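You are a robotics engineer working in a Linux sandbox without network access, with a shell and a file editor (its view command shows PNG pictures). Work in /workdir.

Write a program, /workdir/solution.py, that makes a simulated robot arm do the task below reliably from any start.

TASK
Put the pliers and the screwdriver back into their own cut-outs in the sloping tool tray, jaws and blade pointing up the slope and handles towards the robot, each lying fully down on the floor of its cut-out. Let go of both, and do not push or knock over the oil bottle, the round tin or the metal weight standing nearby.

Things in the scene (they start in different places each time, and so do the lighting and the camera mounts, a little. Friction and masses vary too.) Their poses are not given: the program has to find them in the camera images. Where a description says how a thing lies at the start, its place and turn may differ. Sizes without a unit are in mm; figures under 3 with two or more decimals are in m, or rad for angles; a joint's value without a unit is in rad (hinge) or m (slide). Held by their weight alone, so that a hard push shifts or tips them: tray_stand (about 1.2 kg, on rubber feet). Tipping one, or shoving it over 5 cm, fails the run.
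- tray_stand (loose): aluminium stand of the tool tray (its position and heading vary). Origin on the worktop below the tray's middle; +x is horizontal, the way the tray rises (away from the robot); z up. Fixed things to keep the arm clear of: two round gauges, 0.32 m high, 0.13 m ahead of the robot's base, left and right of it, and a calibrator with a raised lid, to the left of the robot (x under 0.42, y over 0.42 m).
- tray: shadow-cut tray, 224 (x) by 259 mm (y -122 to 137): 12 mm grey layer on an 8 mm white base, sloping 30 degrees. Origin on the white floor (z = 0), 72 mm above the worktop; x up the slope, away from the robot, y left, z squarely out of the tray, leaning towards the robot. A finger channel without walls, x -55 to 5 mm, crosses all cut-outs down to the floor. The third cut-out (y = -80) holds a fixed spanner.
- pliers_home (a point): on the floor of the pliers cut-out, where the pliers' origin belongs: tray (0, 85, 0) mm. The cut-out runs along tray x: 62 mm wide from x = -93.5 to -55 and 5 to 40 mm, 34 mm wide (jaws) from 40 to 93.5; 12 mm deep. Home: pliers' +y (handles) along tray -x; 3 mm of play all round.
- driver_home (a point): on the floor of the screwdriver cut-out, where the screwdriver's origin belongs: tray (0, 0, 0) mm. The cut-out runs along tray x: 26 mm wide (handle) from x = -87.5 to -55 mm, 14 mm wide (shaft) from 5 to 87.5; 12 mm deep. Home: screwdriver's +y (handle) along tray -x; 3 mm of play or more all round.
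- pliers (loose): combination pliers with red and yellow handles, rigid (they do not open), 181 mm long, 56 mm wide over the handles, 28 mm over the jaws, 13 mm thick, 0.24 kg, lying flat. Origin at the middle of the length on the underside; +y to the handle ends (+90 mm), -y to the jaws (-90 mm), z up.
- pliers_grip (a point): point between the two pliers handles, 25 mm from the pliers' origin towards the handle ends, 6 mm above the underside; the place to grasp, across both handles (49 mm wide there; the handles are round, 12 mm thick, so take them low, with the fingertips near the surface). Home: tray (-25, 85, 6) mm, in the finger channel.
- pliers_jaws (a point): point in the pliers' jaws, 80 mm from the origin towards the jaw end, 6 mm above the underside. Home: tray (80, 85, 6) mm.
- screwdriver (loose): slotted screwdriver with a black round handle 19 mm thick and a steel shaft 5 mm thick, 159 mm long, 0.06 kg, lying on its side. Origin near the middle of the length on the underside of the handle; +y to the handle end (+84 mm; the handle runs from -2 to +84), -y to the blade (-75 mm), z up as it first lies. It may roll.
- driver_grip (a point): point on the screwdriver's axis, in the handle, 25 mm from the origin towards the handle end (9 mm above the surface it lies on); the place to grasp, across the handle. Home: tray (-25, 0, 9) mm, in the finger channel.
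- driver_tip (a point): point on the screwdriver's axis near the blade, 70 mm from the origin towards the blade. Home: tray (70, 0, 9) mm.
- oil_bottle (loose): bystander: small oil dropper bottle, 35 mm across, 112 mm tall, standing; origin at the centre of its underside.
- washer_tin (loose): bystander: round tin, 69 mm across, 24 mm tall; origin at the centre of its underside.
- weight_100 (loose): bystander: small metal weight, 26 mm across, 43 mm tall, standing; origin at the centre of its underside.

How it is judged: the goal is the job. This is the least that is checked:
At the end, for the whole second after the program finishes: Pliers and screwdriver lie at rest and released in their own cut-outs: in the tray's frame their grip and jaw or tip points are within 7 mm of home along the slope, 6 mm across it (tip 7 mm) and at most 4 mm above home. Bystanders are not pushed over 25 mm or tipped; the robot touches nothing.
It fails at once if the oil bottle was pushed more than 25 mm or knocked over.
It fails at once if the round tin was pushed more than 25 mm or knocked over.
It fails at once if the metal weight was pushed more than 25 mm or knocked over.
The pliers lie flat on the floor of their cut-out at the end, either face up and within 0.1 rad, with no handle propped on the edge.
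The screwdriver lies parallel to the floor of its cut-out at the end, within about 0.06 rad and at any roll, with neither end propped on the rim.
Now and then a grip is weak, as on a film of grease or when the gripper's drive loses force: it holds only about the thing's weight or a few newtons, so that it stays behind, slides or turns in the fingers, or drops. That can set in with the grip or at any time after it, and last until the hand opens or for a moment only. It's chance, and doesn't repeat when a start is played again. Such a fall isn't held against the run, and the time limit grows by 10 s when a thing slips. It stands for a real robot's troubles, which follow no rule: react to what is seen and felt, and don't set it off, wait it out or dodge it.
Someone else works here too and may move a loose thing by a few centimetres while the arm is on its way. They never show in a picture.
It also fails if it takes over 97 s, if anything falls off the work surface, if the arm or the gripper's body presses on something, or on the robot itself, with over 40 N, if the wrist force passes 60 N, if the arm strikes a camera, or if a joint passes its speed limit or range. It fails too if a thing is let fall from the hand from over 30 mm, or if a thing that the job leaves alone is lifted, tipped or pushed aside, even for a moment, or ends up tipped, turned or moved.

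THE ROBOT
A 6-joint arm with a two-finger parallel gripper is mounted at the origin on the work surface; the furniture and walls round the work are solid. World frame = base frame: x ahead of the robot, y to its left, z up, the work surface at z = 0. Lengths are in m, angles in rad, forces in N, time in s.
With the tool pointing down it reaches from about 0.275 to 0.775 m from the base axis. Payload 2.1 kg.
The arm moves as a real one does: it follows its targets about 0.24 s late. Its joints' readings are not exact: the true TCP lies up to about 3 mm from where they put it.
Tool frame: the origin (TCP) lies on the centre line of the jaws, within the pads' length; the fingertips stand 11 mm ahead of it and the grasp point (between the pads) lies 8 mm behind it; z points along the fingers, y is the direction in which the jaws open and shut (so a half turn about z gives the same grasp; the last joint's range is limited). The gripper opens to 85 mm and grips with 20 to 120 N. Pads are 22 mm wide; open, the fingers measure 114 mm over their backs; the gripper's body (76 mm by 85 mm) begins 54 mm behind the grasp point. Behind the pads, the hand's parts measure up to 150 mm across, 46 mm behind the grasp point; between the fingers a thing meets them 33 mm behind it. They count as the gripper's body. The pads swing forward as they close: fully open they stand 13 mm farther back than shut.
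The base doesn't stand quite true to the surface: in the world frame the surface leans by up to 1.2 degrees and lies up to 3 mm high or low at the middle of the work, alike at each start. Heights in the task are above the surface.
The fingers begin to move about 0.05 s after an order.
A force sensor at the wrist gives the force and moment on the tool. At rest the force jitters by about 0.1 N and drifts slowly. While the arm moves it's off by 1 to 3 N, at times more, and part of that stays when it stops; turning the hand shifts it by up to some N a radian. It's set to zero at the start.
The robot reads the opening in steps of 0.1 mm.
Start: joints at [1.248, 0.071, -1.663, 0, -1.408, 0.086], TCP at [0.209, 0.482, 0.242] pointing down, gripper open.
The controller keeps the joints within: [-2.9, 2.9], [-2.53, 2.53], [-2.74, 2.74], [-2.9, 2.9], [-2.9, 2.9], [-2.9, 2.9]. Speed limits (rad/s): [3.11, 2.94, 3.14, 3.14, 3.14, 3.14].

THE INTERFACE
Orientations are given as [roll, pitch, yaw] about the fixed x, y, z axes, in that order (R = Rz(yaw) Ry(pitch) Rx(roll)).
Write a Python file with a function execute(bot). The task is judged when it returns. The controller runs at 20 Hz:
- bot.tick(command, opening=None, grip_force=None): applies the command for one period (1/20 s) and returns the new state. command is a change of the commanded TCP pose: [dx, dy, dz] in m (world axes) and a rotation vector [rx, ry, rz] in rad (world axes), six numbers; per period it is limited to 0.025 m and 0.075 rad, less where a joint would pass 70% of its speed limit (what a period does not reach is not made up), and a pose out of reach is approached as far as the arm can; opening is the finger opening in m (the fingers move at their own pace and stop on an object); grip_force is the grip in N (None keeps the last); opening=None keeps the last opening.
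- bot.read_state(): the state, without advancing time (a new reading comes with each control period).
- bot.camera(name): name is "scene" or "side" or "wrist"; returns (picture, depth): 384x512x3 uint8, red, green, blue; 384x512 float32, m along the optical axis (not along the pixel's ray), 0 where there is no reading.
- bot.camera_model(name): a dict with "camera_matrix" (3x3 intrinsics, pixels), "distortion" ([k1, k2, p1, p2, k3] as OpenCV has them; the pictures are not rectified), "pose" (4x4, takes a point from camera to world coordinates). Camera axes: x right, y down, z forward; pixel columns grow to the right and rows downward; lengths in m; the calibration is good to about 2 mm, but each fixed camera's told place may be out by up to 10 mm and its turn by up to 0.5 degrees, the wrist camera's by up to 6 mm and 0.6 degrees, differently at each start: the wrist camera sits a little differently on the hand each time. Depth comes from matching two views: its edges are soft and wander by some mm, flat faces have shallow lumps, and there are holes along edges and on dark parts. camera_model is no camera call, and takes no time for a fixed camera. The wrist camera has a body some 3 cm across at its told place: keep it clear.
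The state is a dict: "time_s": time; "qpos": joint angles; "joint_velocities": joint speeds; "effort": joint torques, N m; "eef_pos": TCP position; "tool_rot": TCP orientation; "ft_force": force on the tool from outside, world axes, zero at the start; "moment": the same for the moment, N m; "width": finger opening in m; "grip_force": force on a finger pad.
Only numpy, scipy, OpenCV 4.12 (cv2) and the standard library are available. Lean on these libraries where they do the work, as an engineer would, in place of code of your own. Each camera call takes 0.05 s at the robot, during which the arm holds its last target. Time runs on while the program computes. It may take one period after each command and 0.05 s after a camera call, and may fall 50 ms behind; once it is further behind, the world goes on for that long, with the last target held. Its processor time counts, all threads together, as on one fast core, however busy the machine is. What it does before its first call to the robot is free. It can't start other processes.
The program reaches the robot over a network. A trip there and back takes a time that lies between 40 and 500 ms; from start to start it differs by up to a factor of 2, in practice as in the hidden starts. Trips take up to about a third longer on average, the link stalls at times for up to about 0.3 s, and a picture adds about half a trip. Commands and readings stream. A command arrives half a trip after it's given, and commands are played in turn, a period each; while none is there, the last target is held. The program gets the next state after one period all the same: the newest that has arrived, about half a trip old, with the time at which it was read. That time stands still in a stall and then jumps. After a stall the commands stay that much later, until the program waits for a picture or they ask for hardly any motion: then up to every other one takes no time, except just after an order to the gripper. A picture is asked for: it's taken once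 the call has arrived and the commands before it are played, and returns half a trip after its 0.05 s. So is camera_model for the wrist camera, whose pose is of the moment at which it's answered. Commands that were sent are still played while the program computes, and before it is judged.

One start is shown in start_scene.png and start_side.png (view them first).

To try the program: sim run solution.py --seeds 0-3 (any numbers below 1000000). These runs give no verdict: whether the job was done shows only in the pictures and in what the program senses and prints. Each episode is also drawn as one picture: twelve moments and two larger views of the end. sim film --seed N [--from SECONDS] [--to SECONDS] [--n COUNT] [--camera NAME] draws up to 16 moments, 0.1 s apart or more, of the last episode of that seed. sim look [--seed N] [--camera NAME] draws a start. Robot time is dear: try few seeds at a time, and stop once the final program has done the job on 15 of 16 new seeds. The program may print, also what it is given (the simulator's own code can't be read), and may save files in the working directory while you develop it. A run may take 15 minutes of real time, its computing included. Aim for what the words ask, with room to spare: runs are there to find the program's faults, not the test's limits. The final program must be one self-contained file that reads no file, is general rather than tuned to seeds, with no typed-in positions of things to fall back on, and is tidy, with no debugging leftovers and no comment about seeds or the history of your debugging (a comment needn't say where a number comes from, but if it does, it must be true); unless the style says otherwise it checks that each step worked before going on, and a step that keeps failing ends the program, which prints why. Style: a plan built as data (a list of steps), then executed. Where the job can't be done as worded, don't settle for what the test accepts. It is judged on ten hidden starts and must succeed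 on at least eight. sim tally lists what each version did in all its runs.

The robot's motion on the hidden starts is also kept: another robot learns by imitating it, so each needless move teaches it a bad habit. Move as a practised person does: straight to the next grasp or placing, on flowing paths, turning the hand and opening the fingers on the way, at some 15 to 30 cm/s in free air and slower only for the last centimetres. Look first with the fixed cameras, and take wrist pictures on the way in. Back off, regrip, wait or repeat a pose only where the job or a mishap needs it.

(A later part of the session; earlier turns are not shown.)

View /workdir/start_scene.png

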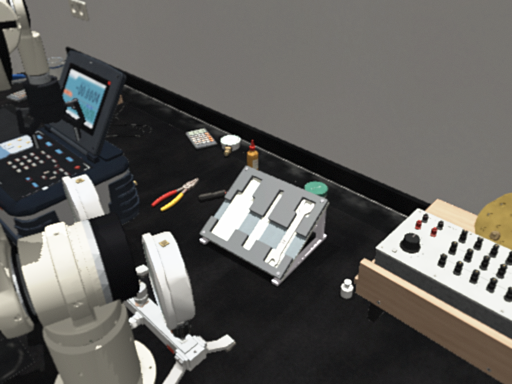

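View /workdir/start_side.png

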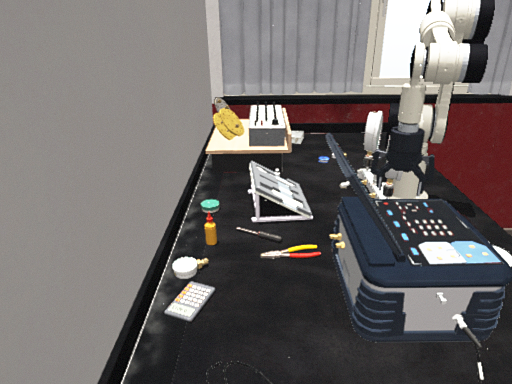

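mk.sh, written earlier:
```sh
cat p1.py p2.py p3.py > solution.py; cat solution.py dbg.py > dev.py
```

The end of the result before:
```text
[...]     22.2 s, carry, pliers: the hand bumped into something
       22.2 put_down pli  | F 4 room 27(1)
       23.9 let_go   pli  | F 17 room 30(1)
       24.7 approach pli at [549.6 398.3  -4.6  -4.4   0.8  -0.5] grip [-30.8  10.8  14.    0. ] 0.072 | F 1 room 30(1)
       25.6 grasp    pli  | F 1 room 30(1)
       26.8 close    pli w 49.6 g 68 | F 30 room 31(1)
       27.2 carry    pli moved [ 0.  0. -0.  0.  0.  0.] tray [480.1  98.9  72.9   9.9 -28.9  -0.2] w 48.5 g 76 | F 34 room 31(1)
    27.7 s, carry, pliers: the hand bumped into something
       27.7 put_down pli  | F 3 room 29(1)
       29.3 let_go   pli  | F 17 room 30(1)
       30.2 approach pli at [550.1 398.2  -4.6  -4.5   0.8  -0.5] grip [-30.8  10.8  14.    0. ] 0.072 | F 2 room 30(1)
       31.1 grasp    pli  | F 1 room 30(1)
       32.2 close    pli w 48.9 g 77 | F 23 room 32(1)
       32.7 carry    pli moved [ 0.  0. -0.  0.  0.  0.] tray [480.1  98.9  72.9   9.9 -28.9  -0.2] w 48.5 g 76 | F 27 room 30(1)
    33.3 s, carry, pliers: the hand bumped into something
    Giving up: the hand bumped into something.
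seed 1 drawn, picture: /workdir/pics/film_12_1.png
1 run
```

```bash
cd /workdir; cat > tr.py <<'E'
import pickle,sys,numpy as np
np.set_printoptions(suppress=True,linewidth=200)
log,pics,models=pickle.load(open(f'runs/r{sys.argv[1]}.pkl','rb'))
for c,k,s in log:
    if float(sys.argv[2])<s['time_s']<float(sys.argv[3]): print(round(s['time_s'],2),np.round(c[:3]*1e3,1),np.round(s['eef_pos']*1e3,1),np.round(s['ft_force'],1),np.round(s['moment'],2),round(s['width']*1e3,1),round(s['grip_force']),k or '')
E
python tr.py 0 15.3 16.7; python tr.py 0 6 7.2
```

```text
15.32 [-0.  -0.  -1.9] [519.9 401.2  49.7] [-1.4 -0.1 -0.4] [-0.01 -0.17 -0.01] 72.0 0 
15.38 [-0.  -0.  -1.9] [519.8 401.   41.1] [-1.  -0.8  0.4] [-0.02 -0.16 -0.  ] 72.0 0 
15.43 [-0.  -0.  -1.9] [519.6 400.7  34.3] [-2.2 -0.5  0.7] [-0.02 -0.18 -0.01] 72.0 0 
15.48 [-0.  -0.  -0.8] [519.3 400.5  28.5] [-1.8 -0.5  0.2] [-0.02 -0.18 -0.  ] 72.0 0 
15.53 [0. 0. 0.] [519.2 400.5  23.9] [-2.   0.3 -0.1] [-0.   -0.16 -0.02] 72.0 0 
15.58 [0. 0. 0.] [519.3 400.5  20.3] [-2.1 -0.3 -0.3] [-0.   -0.17 -0.01] 72.0 0 
15.63 [0. 0. 0.] [519.4 400.6  17.5] [-2.  -0.2 -0.1] [-0.02 -0.17 -0.  ] 72.0 0 
15.69 [0. 0. 0.] [519.5 400.6  14.6] [-1.7  0.1 -0.3] [-0.   -0.17 -0.01] 72.0 0 
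15.73 [0. 0. 0.] [519.5 400.7  12.8] [-1.7  0.4 -0.3] [-0.   -0.18 -0.02] 72.0 0 {'opening': 0.0, 'grip_force': 80.0}
15.78 [0. 0. 0.] [519.5 400.6  10.9] [-1.7  0.  -0.4] [ 0.   -0.15 -0.  ] 72.0 0 
15.82 [0. 0. 0.] [519.4 400.6   9.8] [-1.7 -0.1 -0.3] [-0.01 -0.17 -0.01] 72.0 0 
15.88 [0. 0. 0.] [519.4 400.5   8.4] [-1.9 -0.1  0.1] [-0.01 -0.17 -0.01] 72.0 0 
15.94 [0. 0. 0.] [519.4 400.5   7.6] [-1.5 -0.1  0. ] [-0.02 -0.18 -0.02] 68.5 0 
15.98 [0. 0. 0.] [519.4 400.6   7.3] [-1.8 -0.1  0.2] [-0.02 -0.15 -0.02] 62.7 0 
16.03 [0. 0. 0.] [519.4 400.6   7. ] [-2.  -0.1  0.2] [-0.01 -0.15 -0.01] 55.3 0 
16.08 [0. 0. 0.] [519.5 400.6   7.6] [-0.9 -1.8 23.6] [-0.37  0.88 -0.02] 49.4 80 
16.13 [0.  0.  1.5] [519.6 400.7   7.8] [-3.  -0.7 14.8] [-0.22  0.81 -0.  ] 48.9 80 
16.18 [0.  0.  2.1] [519.6 400.7   7.8] [-2.9 -0.7 15.1] [-0.26  0.84  0.02] 48.8 80 
16.23 [0.1 0.  4.3] [519.6 400.7   7.8] [-3.  -0.8 15.1] [-0.25  0.84 -0.01] 48.8 80 
16.27 [0.1 0.  6.1] [519.6 400.7   7.8] [-3.  -0.8 15.1] [-0.25  0.85 -0.  ] 48.8 80 
16.33 [0.1 0.1 7.8] [519.6 400.7   7.8] [-2.9 -0.8 15.1] [-0.27  0.84 -0.01] 48.8 80 
16.37 [0.1 0.1 9.4] [519.6 400.7   7.8] [-3.  -0.9 15.1] [-0.26  0.85  0.  ] 48.8 80 
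16.43 [ 0.1 -0.1  8.6] [519.6 400.7   7.8] [-3.  -0.9 13.8] [-0.26  0.79 -0.01] 48.8 80 
16.48 [-0.5 -2.1  7.6] [519.6 400.7   8. ] [-2.1 -0.7  1.6] [-0.17 -0.02  0.01] 48.7 81 
16.52 [ -1.2   0.3 -14.1] [519.5 400.6   8.5] [-1.7  0.2 -3.5] [ 0.01 -0.26 -0.01] 48.7 82 
16.58 [ -1.2   0.3 -14.1] [518.8 400.1  10.7] [-1.9 -0.1 -3.5] [-0.01 -0.25 -0.01] 48.7 82 
16.62 [ -1.2   0.3 -14.1] [518.3 399.8  13.6] [-1.8 -0.2 -3.4] [-0.02 -0.23  0.  ] 48.7 82 
16.68 [ 0.2 -0.   0.8] [518.1 399.8  19. ] [-1.9 -0.3 -3.2] [-0.04 -0.23 -0.02] 48.7 82 
6.02 [-0.  -0.  -0.8] [473.8 302.6  39.5] [-1.3  0.8  0.2] [ 0.15 -0.25 -0.  ] 40.0 0 
6.08 [0. 0. 0.] [473.8 302.4  34.6] [-1.  -0.3  0.8] [ 0.15 -0.25 -0.01] 40.0 0 
6.12 [0. 0. 0.] [473.9 302.5  31.3] [-1.1  0.6  0.4] [ 0.16 -0.22  0.01] 40.0 0 
6.17 [0. 0. 0.] [474.  302.5  29. ] [-1.1  0.1  0.4] [ 0.16 -0.24  0.  ] 40.0 0 
6.22 [0. 0. 0.] [474.2 302.7  26.6] [-1.3  0.7  1.1] [ 0.15 -0.24  0.  ] 40.0 0 
6.28 [0. 0. 0.] [474.3 302.7  23.9] [-1.3  0.4  0.8] [ 0.14 -0.23 -0.  ] 40.0 0 {'opening': 0.0, 'grip_force': 50.0}
6.33 [0. 0. 0.] [474.2 302.7  22. ] [-1.5  0.2  0.1] [ 0.15 -0.23  0.01] 40.0 0 
6.38 [0. 0. 0.] [474.2 302.7  20.4] [-1.6  0.5  0.4] [ 0.15 -0.24 -0.  ] 40.0 0 
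6.42 [0. 0. 0.] [474.1 302.7  19.3] [-0.9  0.6  0.7] [ 0.15 -0.25 -0.  ] 40.0 0 
6.47 [0. 0. 0.] [474.1 302.7  18.5] [-1.   0.2  0.3] [ 0.17 -0.23 -0.  ] 38.6 0 
6.52 [0. 0. 0.] [474.1 302.7  18.1] [-1.3  0.1  0.5] [ 0.17 -0.23  0.  ] 32.9 0 
6.58 [0. 0. 0.] [474.1 302.7  17.7] [-1.4  0.4  0.7] [ 0.13 -0.24  0.01] 24.2 0 
6.62 [0. 0. 0.] [474.1 302.7  17.6] [-0.5  1.5  8.5] [ 0.03  0.17 -0.06] 16.9 24 
6.67 [0. 0. 0.] [474.3 302.8  17.7] [-2.5 -0.3  5.6] [-0.13  0.27 -0.03] 15.2 49 
6.72 [0.  0.  1.6] [474.3 302.8  17.7] [-1.8  0.1  5.1] [-0.06  0.16 -0.01] 15.2 49 
6.78 [0. 0. 2.] [474.3 302.8  17.7] [-1.4  0.6  6.8] [-0.08  0.2  -0.04] 15.2 49 
6.82 [0.1 0.  4.3] [474.3 302.8  17.7] [-1.3  0.8  7.4] [-0.08  0.22 -0.03] 15.2 49 
6.88 [0.1 0.  6.1] [474.3 302.8  17.7] [-1.3  0.8  7.4] [-0.08  0.23 -0.05] 15.2 49 
6.92 [0.1 0.1 7.8] [474.3 302.8  17.7] [-1.3  0.8  7.4] [-0.09  0.21 -0.03] 15.2 49 
6.97 [0.1 0.1 9.6] [474.3 302.8  17.7] [-1.4  0.7  7.4] [-0.09  0.23 -0.05] 15.2 49 
7.03 [ 0.1 -0.1 11.3] [474.3 302.8  17.7] [-1.5  0.7  6.9] [-0.09  0.19 -0.03] 15.2 49 
7.07 [-0.7 -1.3 12.8] [474.3 302.8  17.8] [-1.   0.3 -0.3] [ 0.19 -0.3  -0.01] 15.1 49 
7.12 [-1.  -2.  13.2] [474.  302.6  19. ] [-1.5  0.8 -0.3] [ 0.2  -0.31  0.  ] 15.1 49 
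7.17 [-1.2 -2.2 13.1] [473.6 302.3  21.6] [-1.8  0.5 -1.1] [ 0.19 -0.29 -0.  ] 15.1 49
```

```bash
cd /workdir; python - <<'E'
s=open('p3.py').read()
s=s.replace('''        before = self.arm.force

        def watch():
            if norm(self.arm.force - before) > BUMP_FORCE:''','''        limit = max(BUMP_FORCE, norm(self.arm.force - self.free_force) + 10)

        def watch():
            if norm(self.arm.force - self.free_force) > limit:''')
s=s.replace('''        self.way_out = NO_OFFSET            # st''','''        self.free_force = self.arm.force    # the sensor's reading when last at rest in free air
        self.way_out = NO_OFFSET            # st''')
s=s.replace('''        hand = hand_pose(self.arm.state)
        view = View(picture''','''        hand, self.free_force = hand_pose(self.arm.state), self.arm.force
        view = View(picture''')
s=s.replace("self.arm.wait(4, watch)","self.arm.wait(3, watch)").replace("(5.5 * MM, 6 * MM, 3.5 * MM)","(6.8 * MM, 6 * MM, 3.5 * MM)")
open('p3.py','w').write(s)
E
sed -i 's/force=80.0/force=60.0/; s/width=0.051/width=0.052/; s/width=0.018, force=50.0/width=0.017, force=40.0/' p1.py; sh mk.sh; sim run dev.py --seeds 0-3 | grep -v drawn
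```

```text
seed 0: ran (23.27 s, 0.66 s of it while the program computed)
  peaks (forces smoothed over 0.04 s; joint_speed as a share of its limit): {'wrist_N': 14.44, 'joint_speed': 0.34}
  printed:
    log 1
        0.0 survey    tray [546.5  21.6 -11.7] pliers [528.8 421.   15. ] screwdriver [597.8 288.9 -30. ] bottle [0.683 0.313] mount [ 84.1   6.9 129.8]
        1.2 approach scr at [598.3 285.   -4.9 -30.3   0.5  -0.3] grip [-23.8  14.7  12.    0. ] 0.04 | F 5 room 21(1)
        5.3 grasp    scr  | F 2 room 28(4)
        6.4 close    scr w 17.2 g 40 | F 13 room 26(4)
        6.8 carry    scr moved [ 0.5  0.4 -1.1  0.4 -0.2  0.1] tray [549.1  25.6  71.5 -11.4 -29.3   0. ] w 17.2 g 39 | F 14 room 26(4)
        9.7 seat     scr  | F 1 room 136(2)
       10.7 let_go   scr  | F 1 room 138(2)
            home? scr [-5.5  0.4 -0.3  0.9 -0.4  0. ] True
       11.5 inspect  scr  | F 3 room 139(2)
       12.1 approach pli at [533.7 414.2  -5.6  11.4   1.   -0. ] grip [-30.   11.5  20.    0. ] 0.072 | F 3 room 37(1)
       15.1 grasp    pli  | F 1 room 26(1)
       16.1 close    pli w 49.3 g 58 | F 15 room 25(1)
       16.6 carry    pli moved [-0.8 -0.1 -1.7 -0.6 -0.2  0.3] tray [548.7  25.2  70.4 -11.6 -29.3  -0. ] w 48.9 g 58 | F 18 room 25(1)
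       19.4 seat     pli  | F 1 room 143(1)
       20.4 let_go   pli  | F 3 room 144(1)
            home? pli [-5.3  0.1 -0.7  0.1  0.4 -0.3] True
            home? scr [-5.1  0.8 -0.4  0.9 -0.5  0. ] True
       21.2 inspect  pli  | F 2 room 142(1)
    Both tools lie in their cut-outs.
seed 1: ran (22.22 s, 0.93 s of it while the program computed)
  peaks (forces smoothed over 0.04 s; joint_speed as a share of its limit): {'wrist_N': 16.03, 'joint_speed': 0.37}
  printed:
    log 4
        0.0 survey    tray [485.2 100.1  10.6] pliers [547.1 400.   -5. ] screwdriver [490.1 304.    5. ] bottle [0.723 0.267] mount [ 83.4   0.9 130.9]
            fit [0.46 0.34] [431.2 103.6  43.    3.5 -30.3   2.3]
        1.0 approach scr at [494.5 302.2  -3.5   5.8   0.9  -0.3] grip [-20.7  19.7  21.5 -12.9] 0.04 | F 3 room 21(1)
        4.6 grasp    scr  | F 2 room 22(1)
        6.0 close    scr w 15.7 g 39 | F 8 room 28(1)
        6.5 carry    scr moved [  0.1  -2.3  -1.2   0.1  -0.3 -12. ] tray [482.3  99.1  71.8   9.9 -29.1  -0.2] w 15.6 g 39 | F 6 room 24(1)
        9.3 seat     scr  | F 1 room 137(2)
       10.2 let_go   scr  | F 1 room 136(2)
            home? scr [-5.2  1.3 -0.4  0.4 -0.2  0. ] True
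       11.0 inspect  scr  | F 1 room 141(2)
       11.6 approach pli at [550.  398.   -5.4  -4.4   0.9  -0.5] grip [-30.8  10.6  14.    0. ] 0.072 | F 2 room 37(1)
       14.3 grasp    pli  | F 1 room 30(1)
       15.4 close    pli w 50.1 g 58 | F 23 room 31(1)
       15.8 carry    pli moved [-0.7 -0.1 -2.6 -0.2  1.3  0.2] tray [481.7  99.2  71.3   9.8 -29.1  -0.1] w 49.5 g 62 | F 27 room 28(1)
       18.5 seat     pli  | F 1 room 58(2)
       19.4 let_go   pli  | F 3 room 56(2)
            home? pli [-5.1  0.2 -0.7 -0.   0.4 -0.2] True
            home? scr [-5.4  1.4 -0.3  0.5 -0.4  0. ] True
       20.2 inspect  pli  | F 2 room 63(2)
    Both tools lie in their cut-outs.
seed 2: ran (24.34 s, 0.86 s of it while the program computed)
  peaks (forces smoothed over 0.04 s; joint_speed as a share of its limit): {'wrist_N': 14.02, 'joint_speed': 0.35}; upsets: ['pliers was moved 19 mm at 4.4 s']
  printed:
    log 3
        0.0 survey    tray [507.2 105.3  -9. ] pliers [522.9 462.9 -25. ] screwdriver [483.9 291.9 -15. ] bottle [0.754 0.276] mount [ 85.6   5.5 132.6]
        1.4 approach scr at [476.4 279.2  -2.8 -12.4   0.6  -1. ] grip [-36.2  16.6  13.9  -6.2] 0.04 | F 2 room 21(1)
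        5.2 grasp    scr  | F 1 room 19(1)
        6.6 close    scr w 17.1 g 39 | F 14 room 21(1)
        7.1 carry    scr moved [-0.  -1.3 -1.4  0.  -0.3 -6. ] tray [514.7  96.6  71.7  -9.9 -29.4  -0.7] w 17.0 g 39 | F 16 room 19(1)
       10.0 seat     scr  | F 1 room 88(2)
       11.0 let_go   scr  | F 1 room 93(2)
            home? scr [-5.1  0.9 -0.3  0.8 -0.3  0. ] True
       11.8 inspect  scr  | F 1 room 95(2)
       12.5 approach pli at [530.7 446.   -5.4 -23.9   0.5  -1.2] grip [-30.   11.5  20.    0. ] 0.072 | F 2 room 30(1)
       15.6 grasp    pli  | F 1 room 29(1)
       16.7 close    pli w 49.3 g 58 | F 15 room 29(1)
       17.3 carry    pli moved [-0.9 -0.2 -1.6  0.2  0.2 -0.4] tray [513.7  97.   71.6 -10.  -29.4  -0.7] w 49.1 g 58 | F 19 room 29(1)
       20.4 seat     pli  | F 2 room 80(1)
       21.3 let_go   pli  | F 4 room 82(1)
            home? pli [-5.6 -0.3 -0.7 -0.   0.4 -0.5] True
            home? scr [-5.2  1.1 -0.4  1.  -0.5  0. ] True
       22.1 inspect  pli  | F 1 room 81(1)
    Both tools lie in their cut-outs.
seed 3: ran (23.5 s, 0.86 s of it while the program computed)
  peaks (forces smoothed over 0.04 s; joint_speed as a share of its limit): {'wrist_N': 16.12, 'joint_speed': 0.37}; upsets: ['pliers was moved 25 mm at 3.5 s']
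  printed:
    log 2
        0.0 survey    tray [485.7  82.    2.7] pliers [541.1 397.1 -15. ] screwdriver [505.1 298.1  -5. ] bottle [0.693 0.322] mount [ 80.8   5.  129.6]
            fit [0.38 0.29] [466.  132.4  58.5  17.7 -28.2  -4.9]
        1.3 approach scr at [504.7 295.3  -4.4  -2.9   0.8  -0.3] grip [-23.8  14.7  12.    0. ] 0.04 | F 2 room 21(1)
        5.1 grasp    scr  | F 1 room 43(1)
        6.3 close    scr w 17.4 g 42 | F 14 room 44(1)
        6.7 carry    scr moved [ 0.2  0.  -0.8  0.  -0.2  0. ] tray [483.4  74.6  71.4   1.3 -29.1  -0. ] w 17.4 g 39 | F 15 room 30(1)
        9.6 seat     scr  | F 1 room 87(2)
       10.5 let_go   scr  | F 1 room 86(2)
            home? scr [-5.   0.4 -0.3  0.3 -0.2  0. ] True
       11.3 inspect  scr  | F 1 room 89(2)
       12.0 approach pli at [529.8 417.9  -5.9 -13.    0.8  -0.5] grip [-30.6  10.9  16.    0. ] 0.072 | F 3 room 32(1)
       15.0 grasp    pli  | F 2 room 21(1)
       16.1 close    pli w 50.2 g 60 | F 23 room 21(1)
       16.6 carry    pli moved [-0.7 -0.3 -2.4 -0.3  1.1  0.3] tray [482.7  74.3  70.6   1.3 -29.1  -0. ] w 49.5 g 62 | F 26 room 20(1)
       19.6 seat     pli  | F 1 room 77(2)
       20.5 let_go   pli  | F 3 room 75(2)
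            home? pli [-4.9  0.1 -0.6 -0.1  0.5  0. ] True
            home? scr [-5.5  0.6 -0.4  0.5 -0.4  0. ] True
       21.3 inspect  pli  | F 3 room 78(2)
    Both tools lie in their cut-outs.
4 run
```

```bash
cd /workdir; cat > rp.py <<'E'
from solution import *
import pickle
np.set_printoptions(suppress=True,linewidth=200)
def f(T): v=vector_of(T);return np.round(np.r_[v[:3]*1e3,v[3:]/DEG],1)
def load(k):
    log,pics,models=pickle.load(open(f'runs/r{k}.pkl','rb'));m=models['wrist'];lens=Lens(m)
    w=[p for p in pics if p[0]=='wrist'];s=w[0][3];mount,_=calibrate_wrist(w[0][1],lens,inv(hand_pose(s))@m['pose'],s['width'])
    V=[]
    for _,rgb,dep,s in w[1:]:
        h=hand_pose(s);v=View(rgb,dep,lens,h@mount);v.blank_hand(h,s['width']);v.hand=h;v.s=s;v.dep=dep;V.append(v)
    return V,log,pics,models
def ortho(v,T,z,xl,yl,res=.0002):
    X,Y=np.meshgrid(np.arange(*xl,res),np.arange(yl[1],yl[0],-res));P=np.dstack([X,Y,0*X+z])
    im=sample(v.picture,*v.lens.project(apply(inv(v.camera)@T,P)))[...,::-1].copy()
    for x in np.arange(-.1,.101,.01): u=int(round((x-xl[0])/res));cv2.line(im,(u,0),(u,14),(255,0,0));cv2.line(im,(u,len(im)//2-3),(u,len(im)//2+3),(255,0,0));cv2.putText(im,f'{x*1e3:.0f}',(u,24),0,.35,(255,0,0))
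    return im
E
cat > v7.py <<'E'
from rp import *
V,*_=load(4);v=V[-1];tray=find_tray(v,pose(.482,.099,.071,.17,-.51)).frame
o=[ortho(v,tray,.012,(-.115,.115),(.045,.125),.00013),ortho(v,tray,.006,(-.115,.115),(.045,.125),.00013)]
v=V[2];tray=find_tray(v,tray).frame
o+=[ortho(v,tray,.012,(-.115,.115),(-.02,.02),.00013),ortho(v,tray,.009,(-.115,.115),(-.02,.02),.00013)]
cv2.imwrite('pics/w.png',np.vstack(o))
o=[cv2.resize(V[i].picture[...,::-1],None,fx=1.3,fy=1.3) for i in range(6)]
cv2.imwrite('pics/f.png',np.vstack([np.hstack(o[:3]),np.hstack(o[3:])]))
E
python v7.py
```

View /workdir/pics/w.png

View /workdir/pics/f.png

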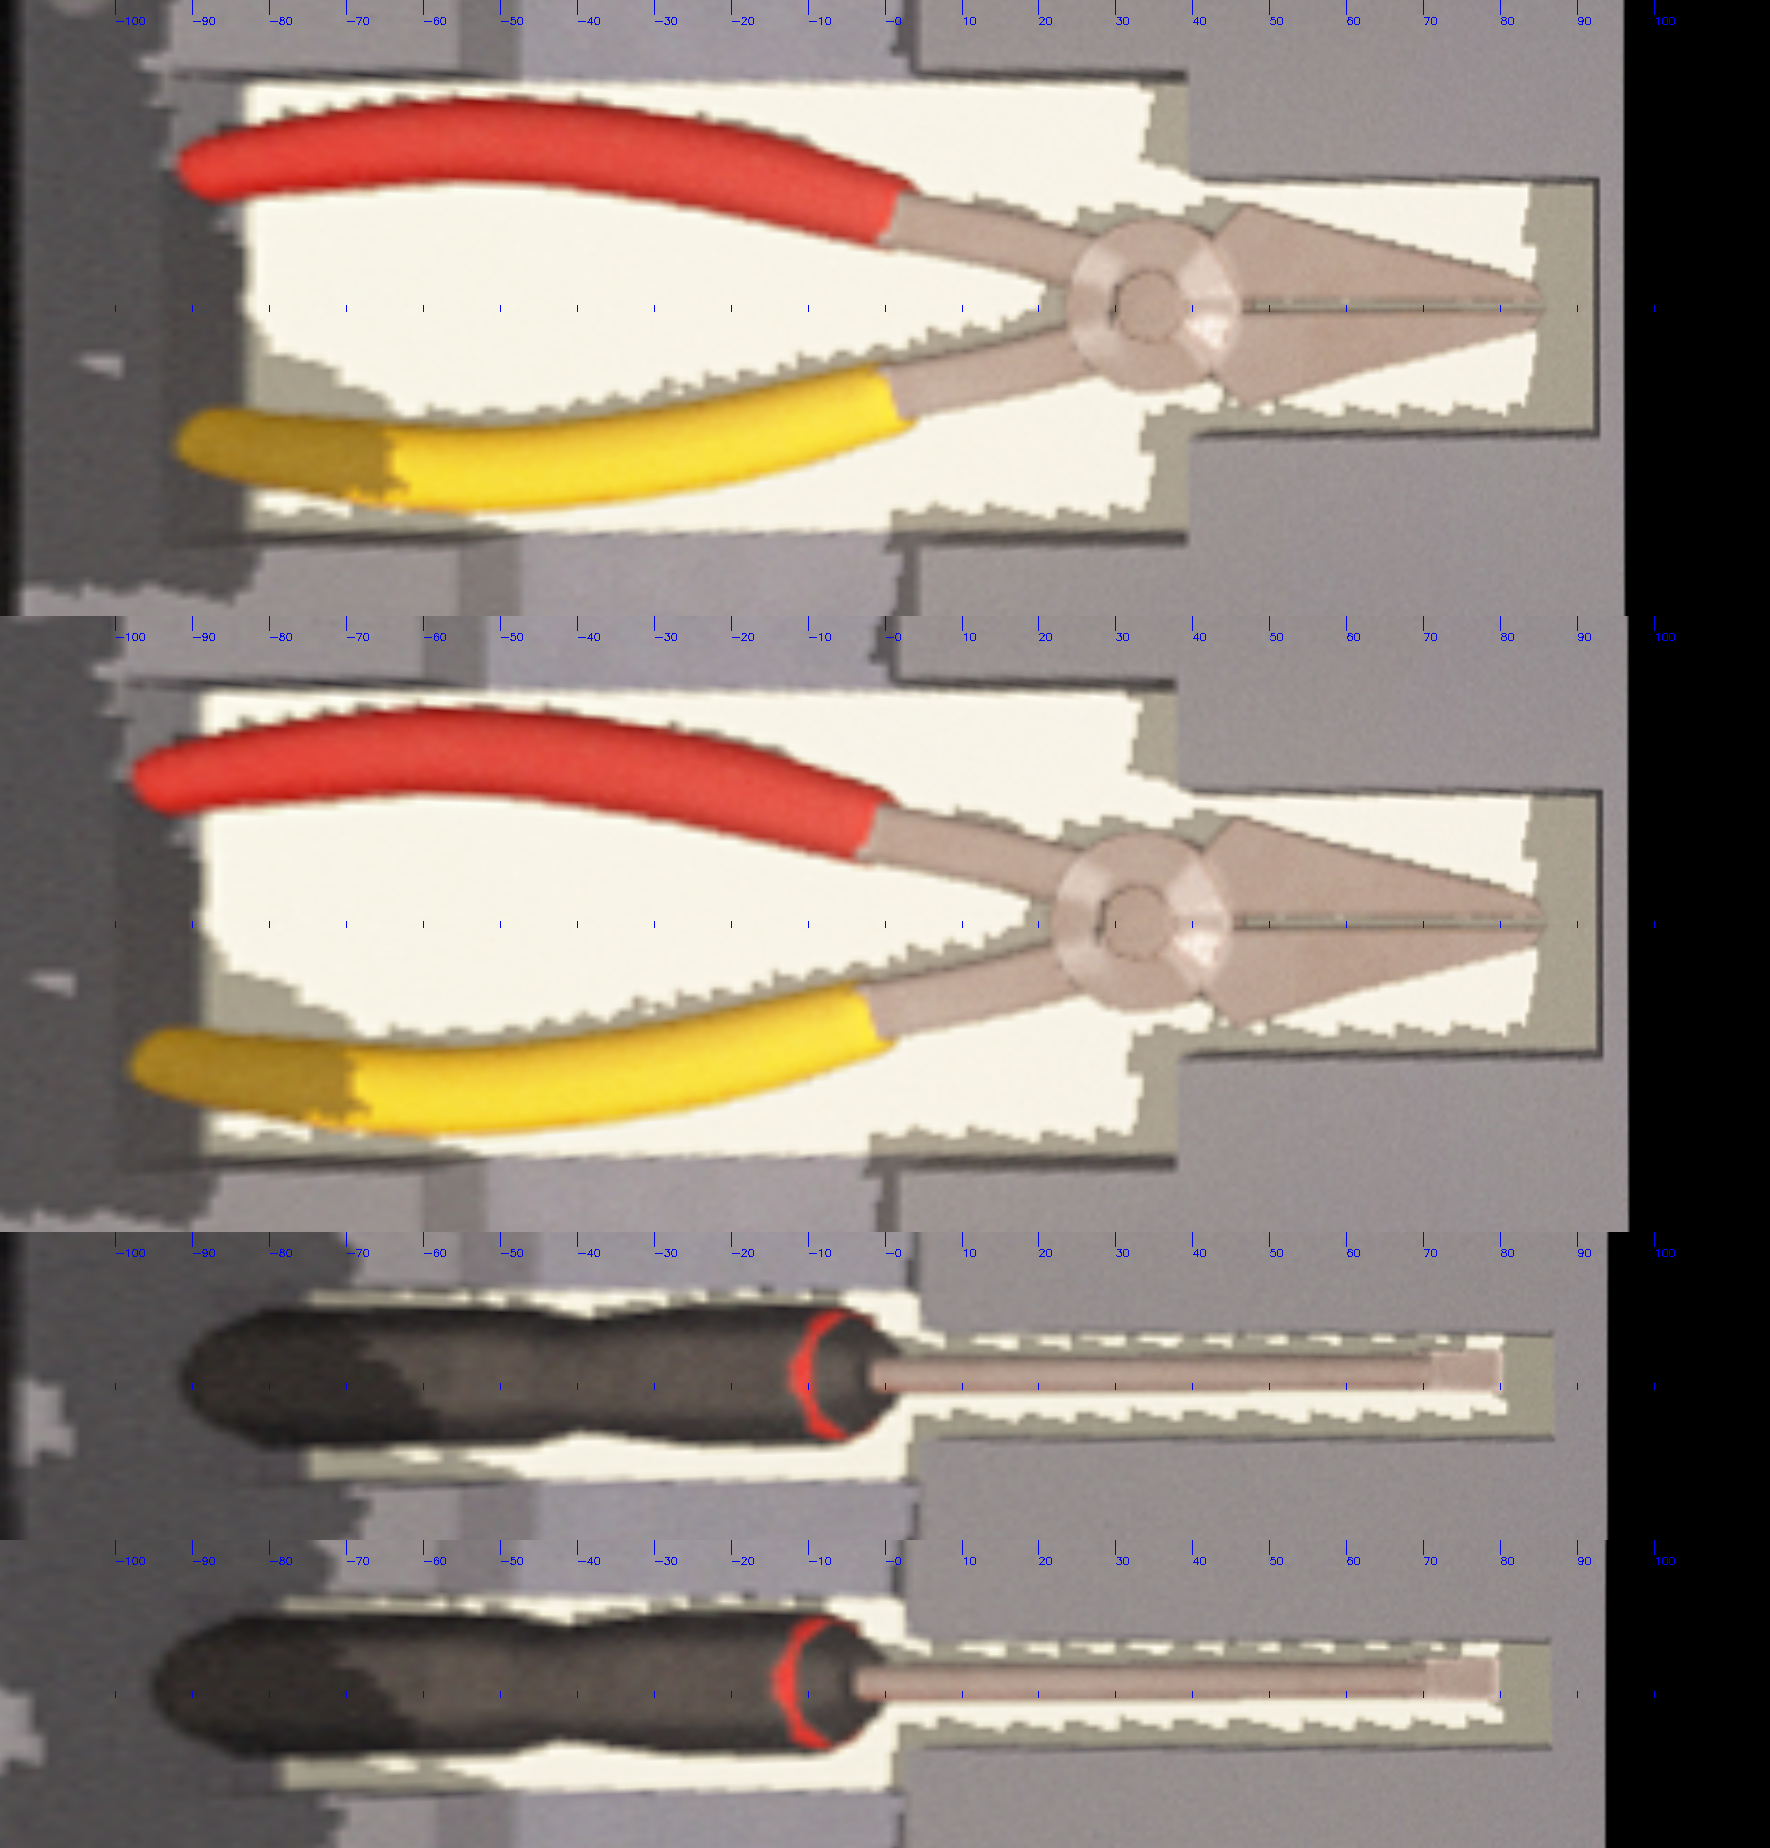

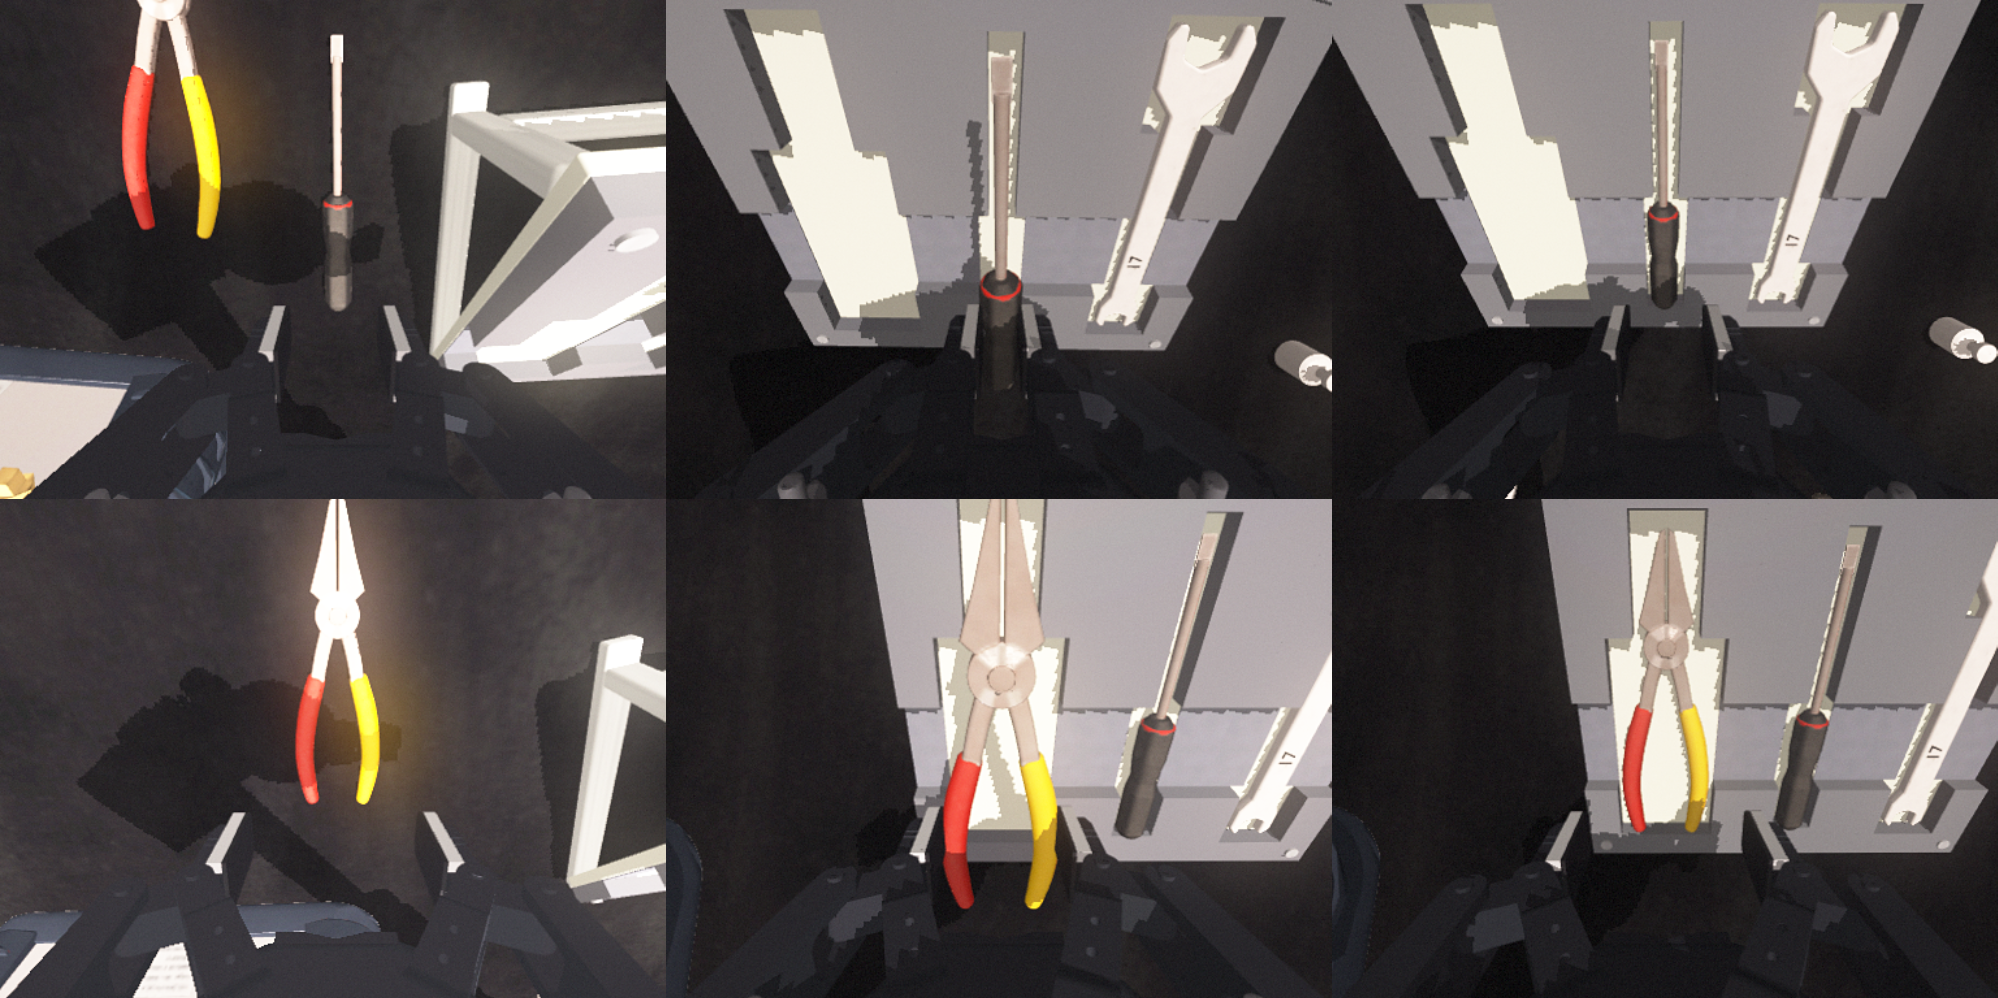

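```bash
cd /workdir; cat > pl.py <<'E'
import pickle,sys,numpy as np,cv2
ims=[]
for k in sys.argv[1:]:
    log,pics,models=pickle.load(open(f'runs/r{k}.pkl','rb'))
    t=np.array([s['time_s'] for _,_,s in log]);P=np.array([s['eef_pos'] for _,_,s in log]);w=np.array([s['width'] for _,_,s in log]);F=np.array([np.linalg.norm(s['ft_force']) for _,_,s in log])
    u=np.r_[True,np.diff(t)>1e-3];t,P,w,F=t[u],P[u],w[u],F[u]
    im=np.full((400,1900,3),255,np.uint8);v=np.linalg.norm(np.diff(P,axis=0),axis=1)/np.diff(t);sx=1080/max(t[-1],22)
    def pl(x,y,c): cv2.polylines(im,[np.int32(np.c_[x,y])],False,c,1,cv2.LINE_AA)
    for a in (.1,.2,.3): pl([0,1080],[390-a*1000]*2,(200,200,200))
    for a in range(0,int(t[-1])+1,2): cv2.putText(im,str(a),(int(a*sx),399),0,.35,(0,0,0))
    pl(t[1:]*sx,390-v*1000,(255,0,0));pl(t*sx,390-w*1000,(0,160,0));pl(t*sx,390-F*5,(0,0,255))
    pl(1500-P[:,1]*750,540-P[:,0]*750,(0,0,0));pl(1900-P[:,1]*750,390-P[:,2]*750*1.5,(120,0,120))
    ims.append(im)
cv2.imwrite('pics/w.png',np.vstack(ims))
E
python pl.py 1 4 3; ls -t pics | head -5
```

View /workdir/pics/w.png

```text
w.png
f.png
film_16_3.png
film_16_2.png
film_16_1.png
```

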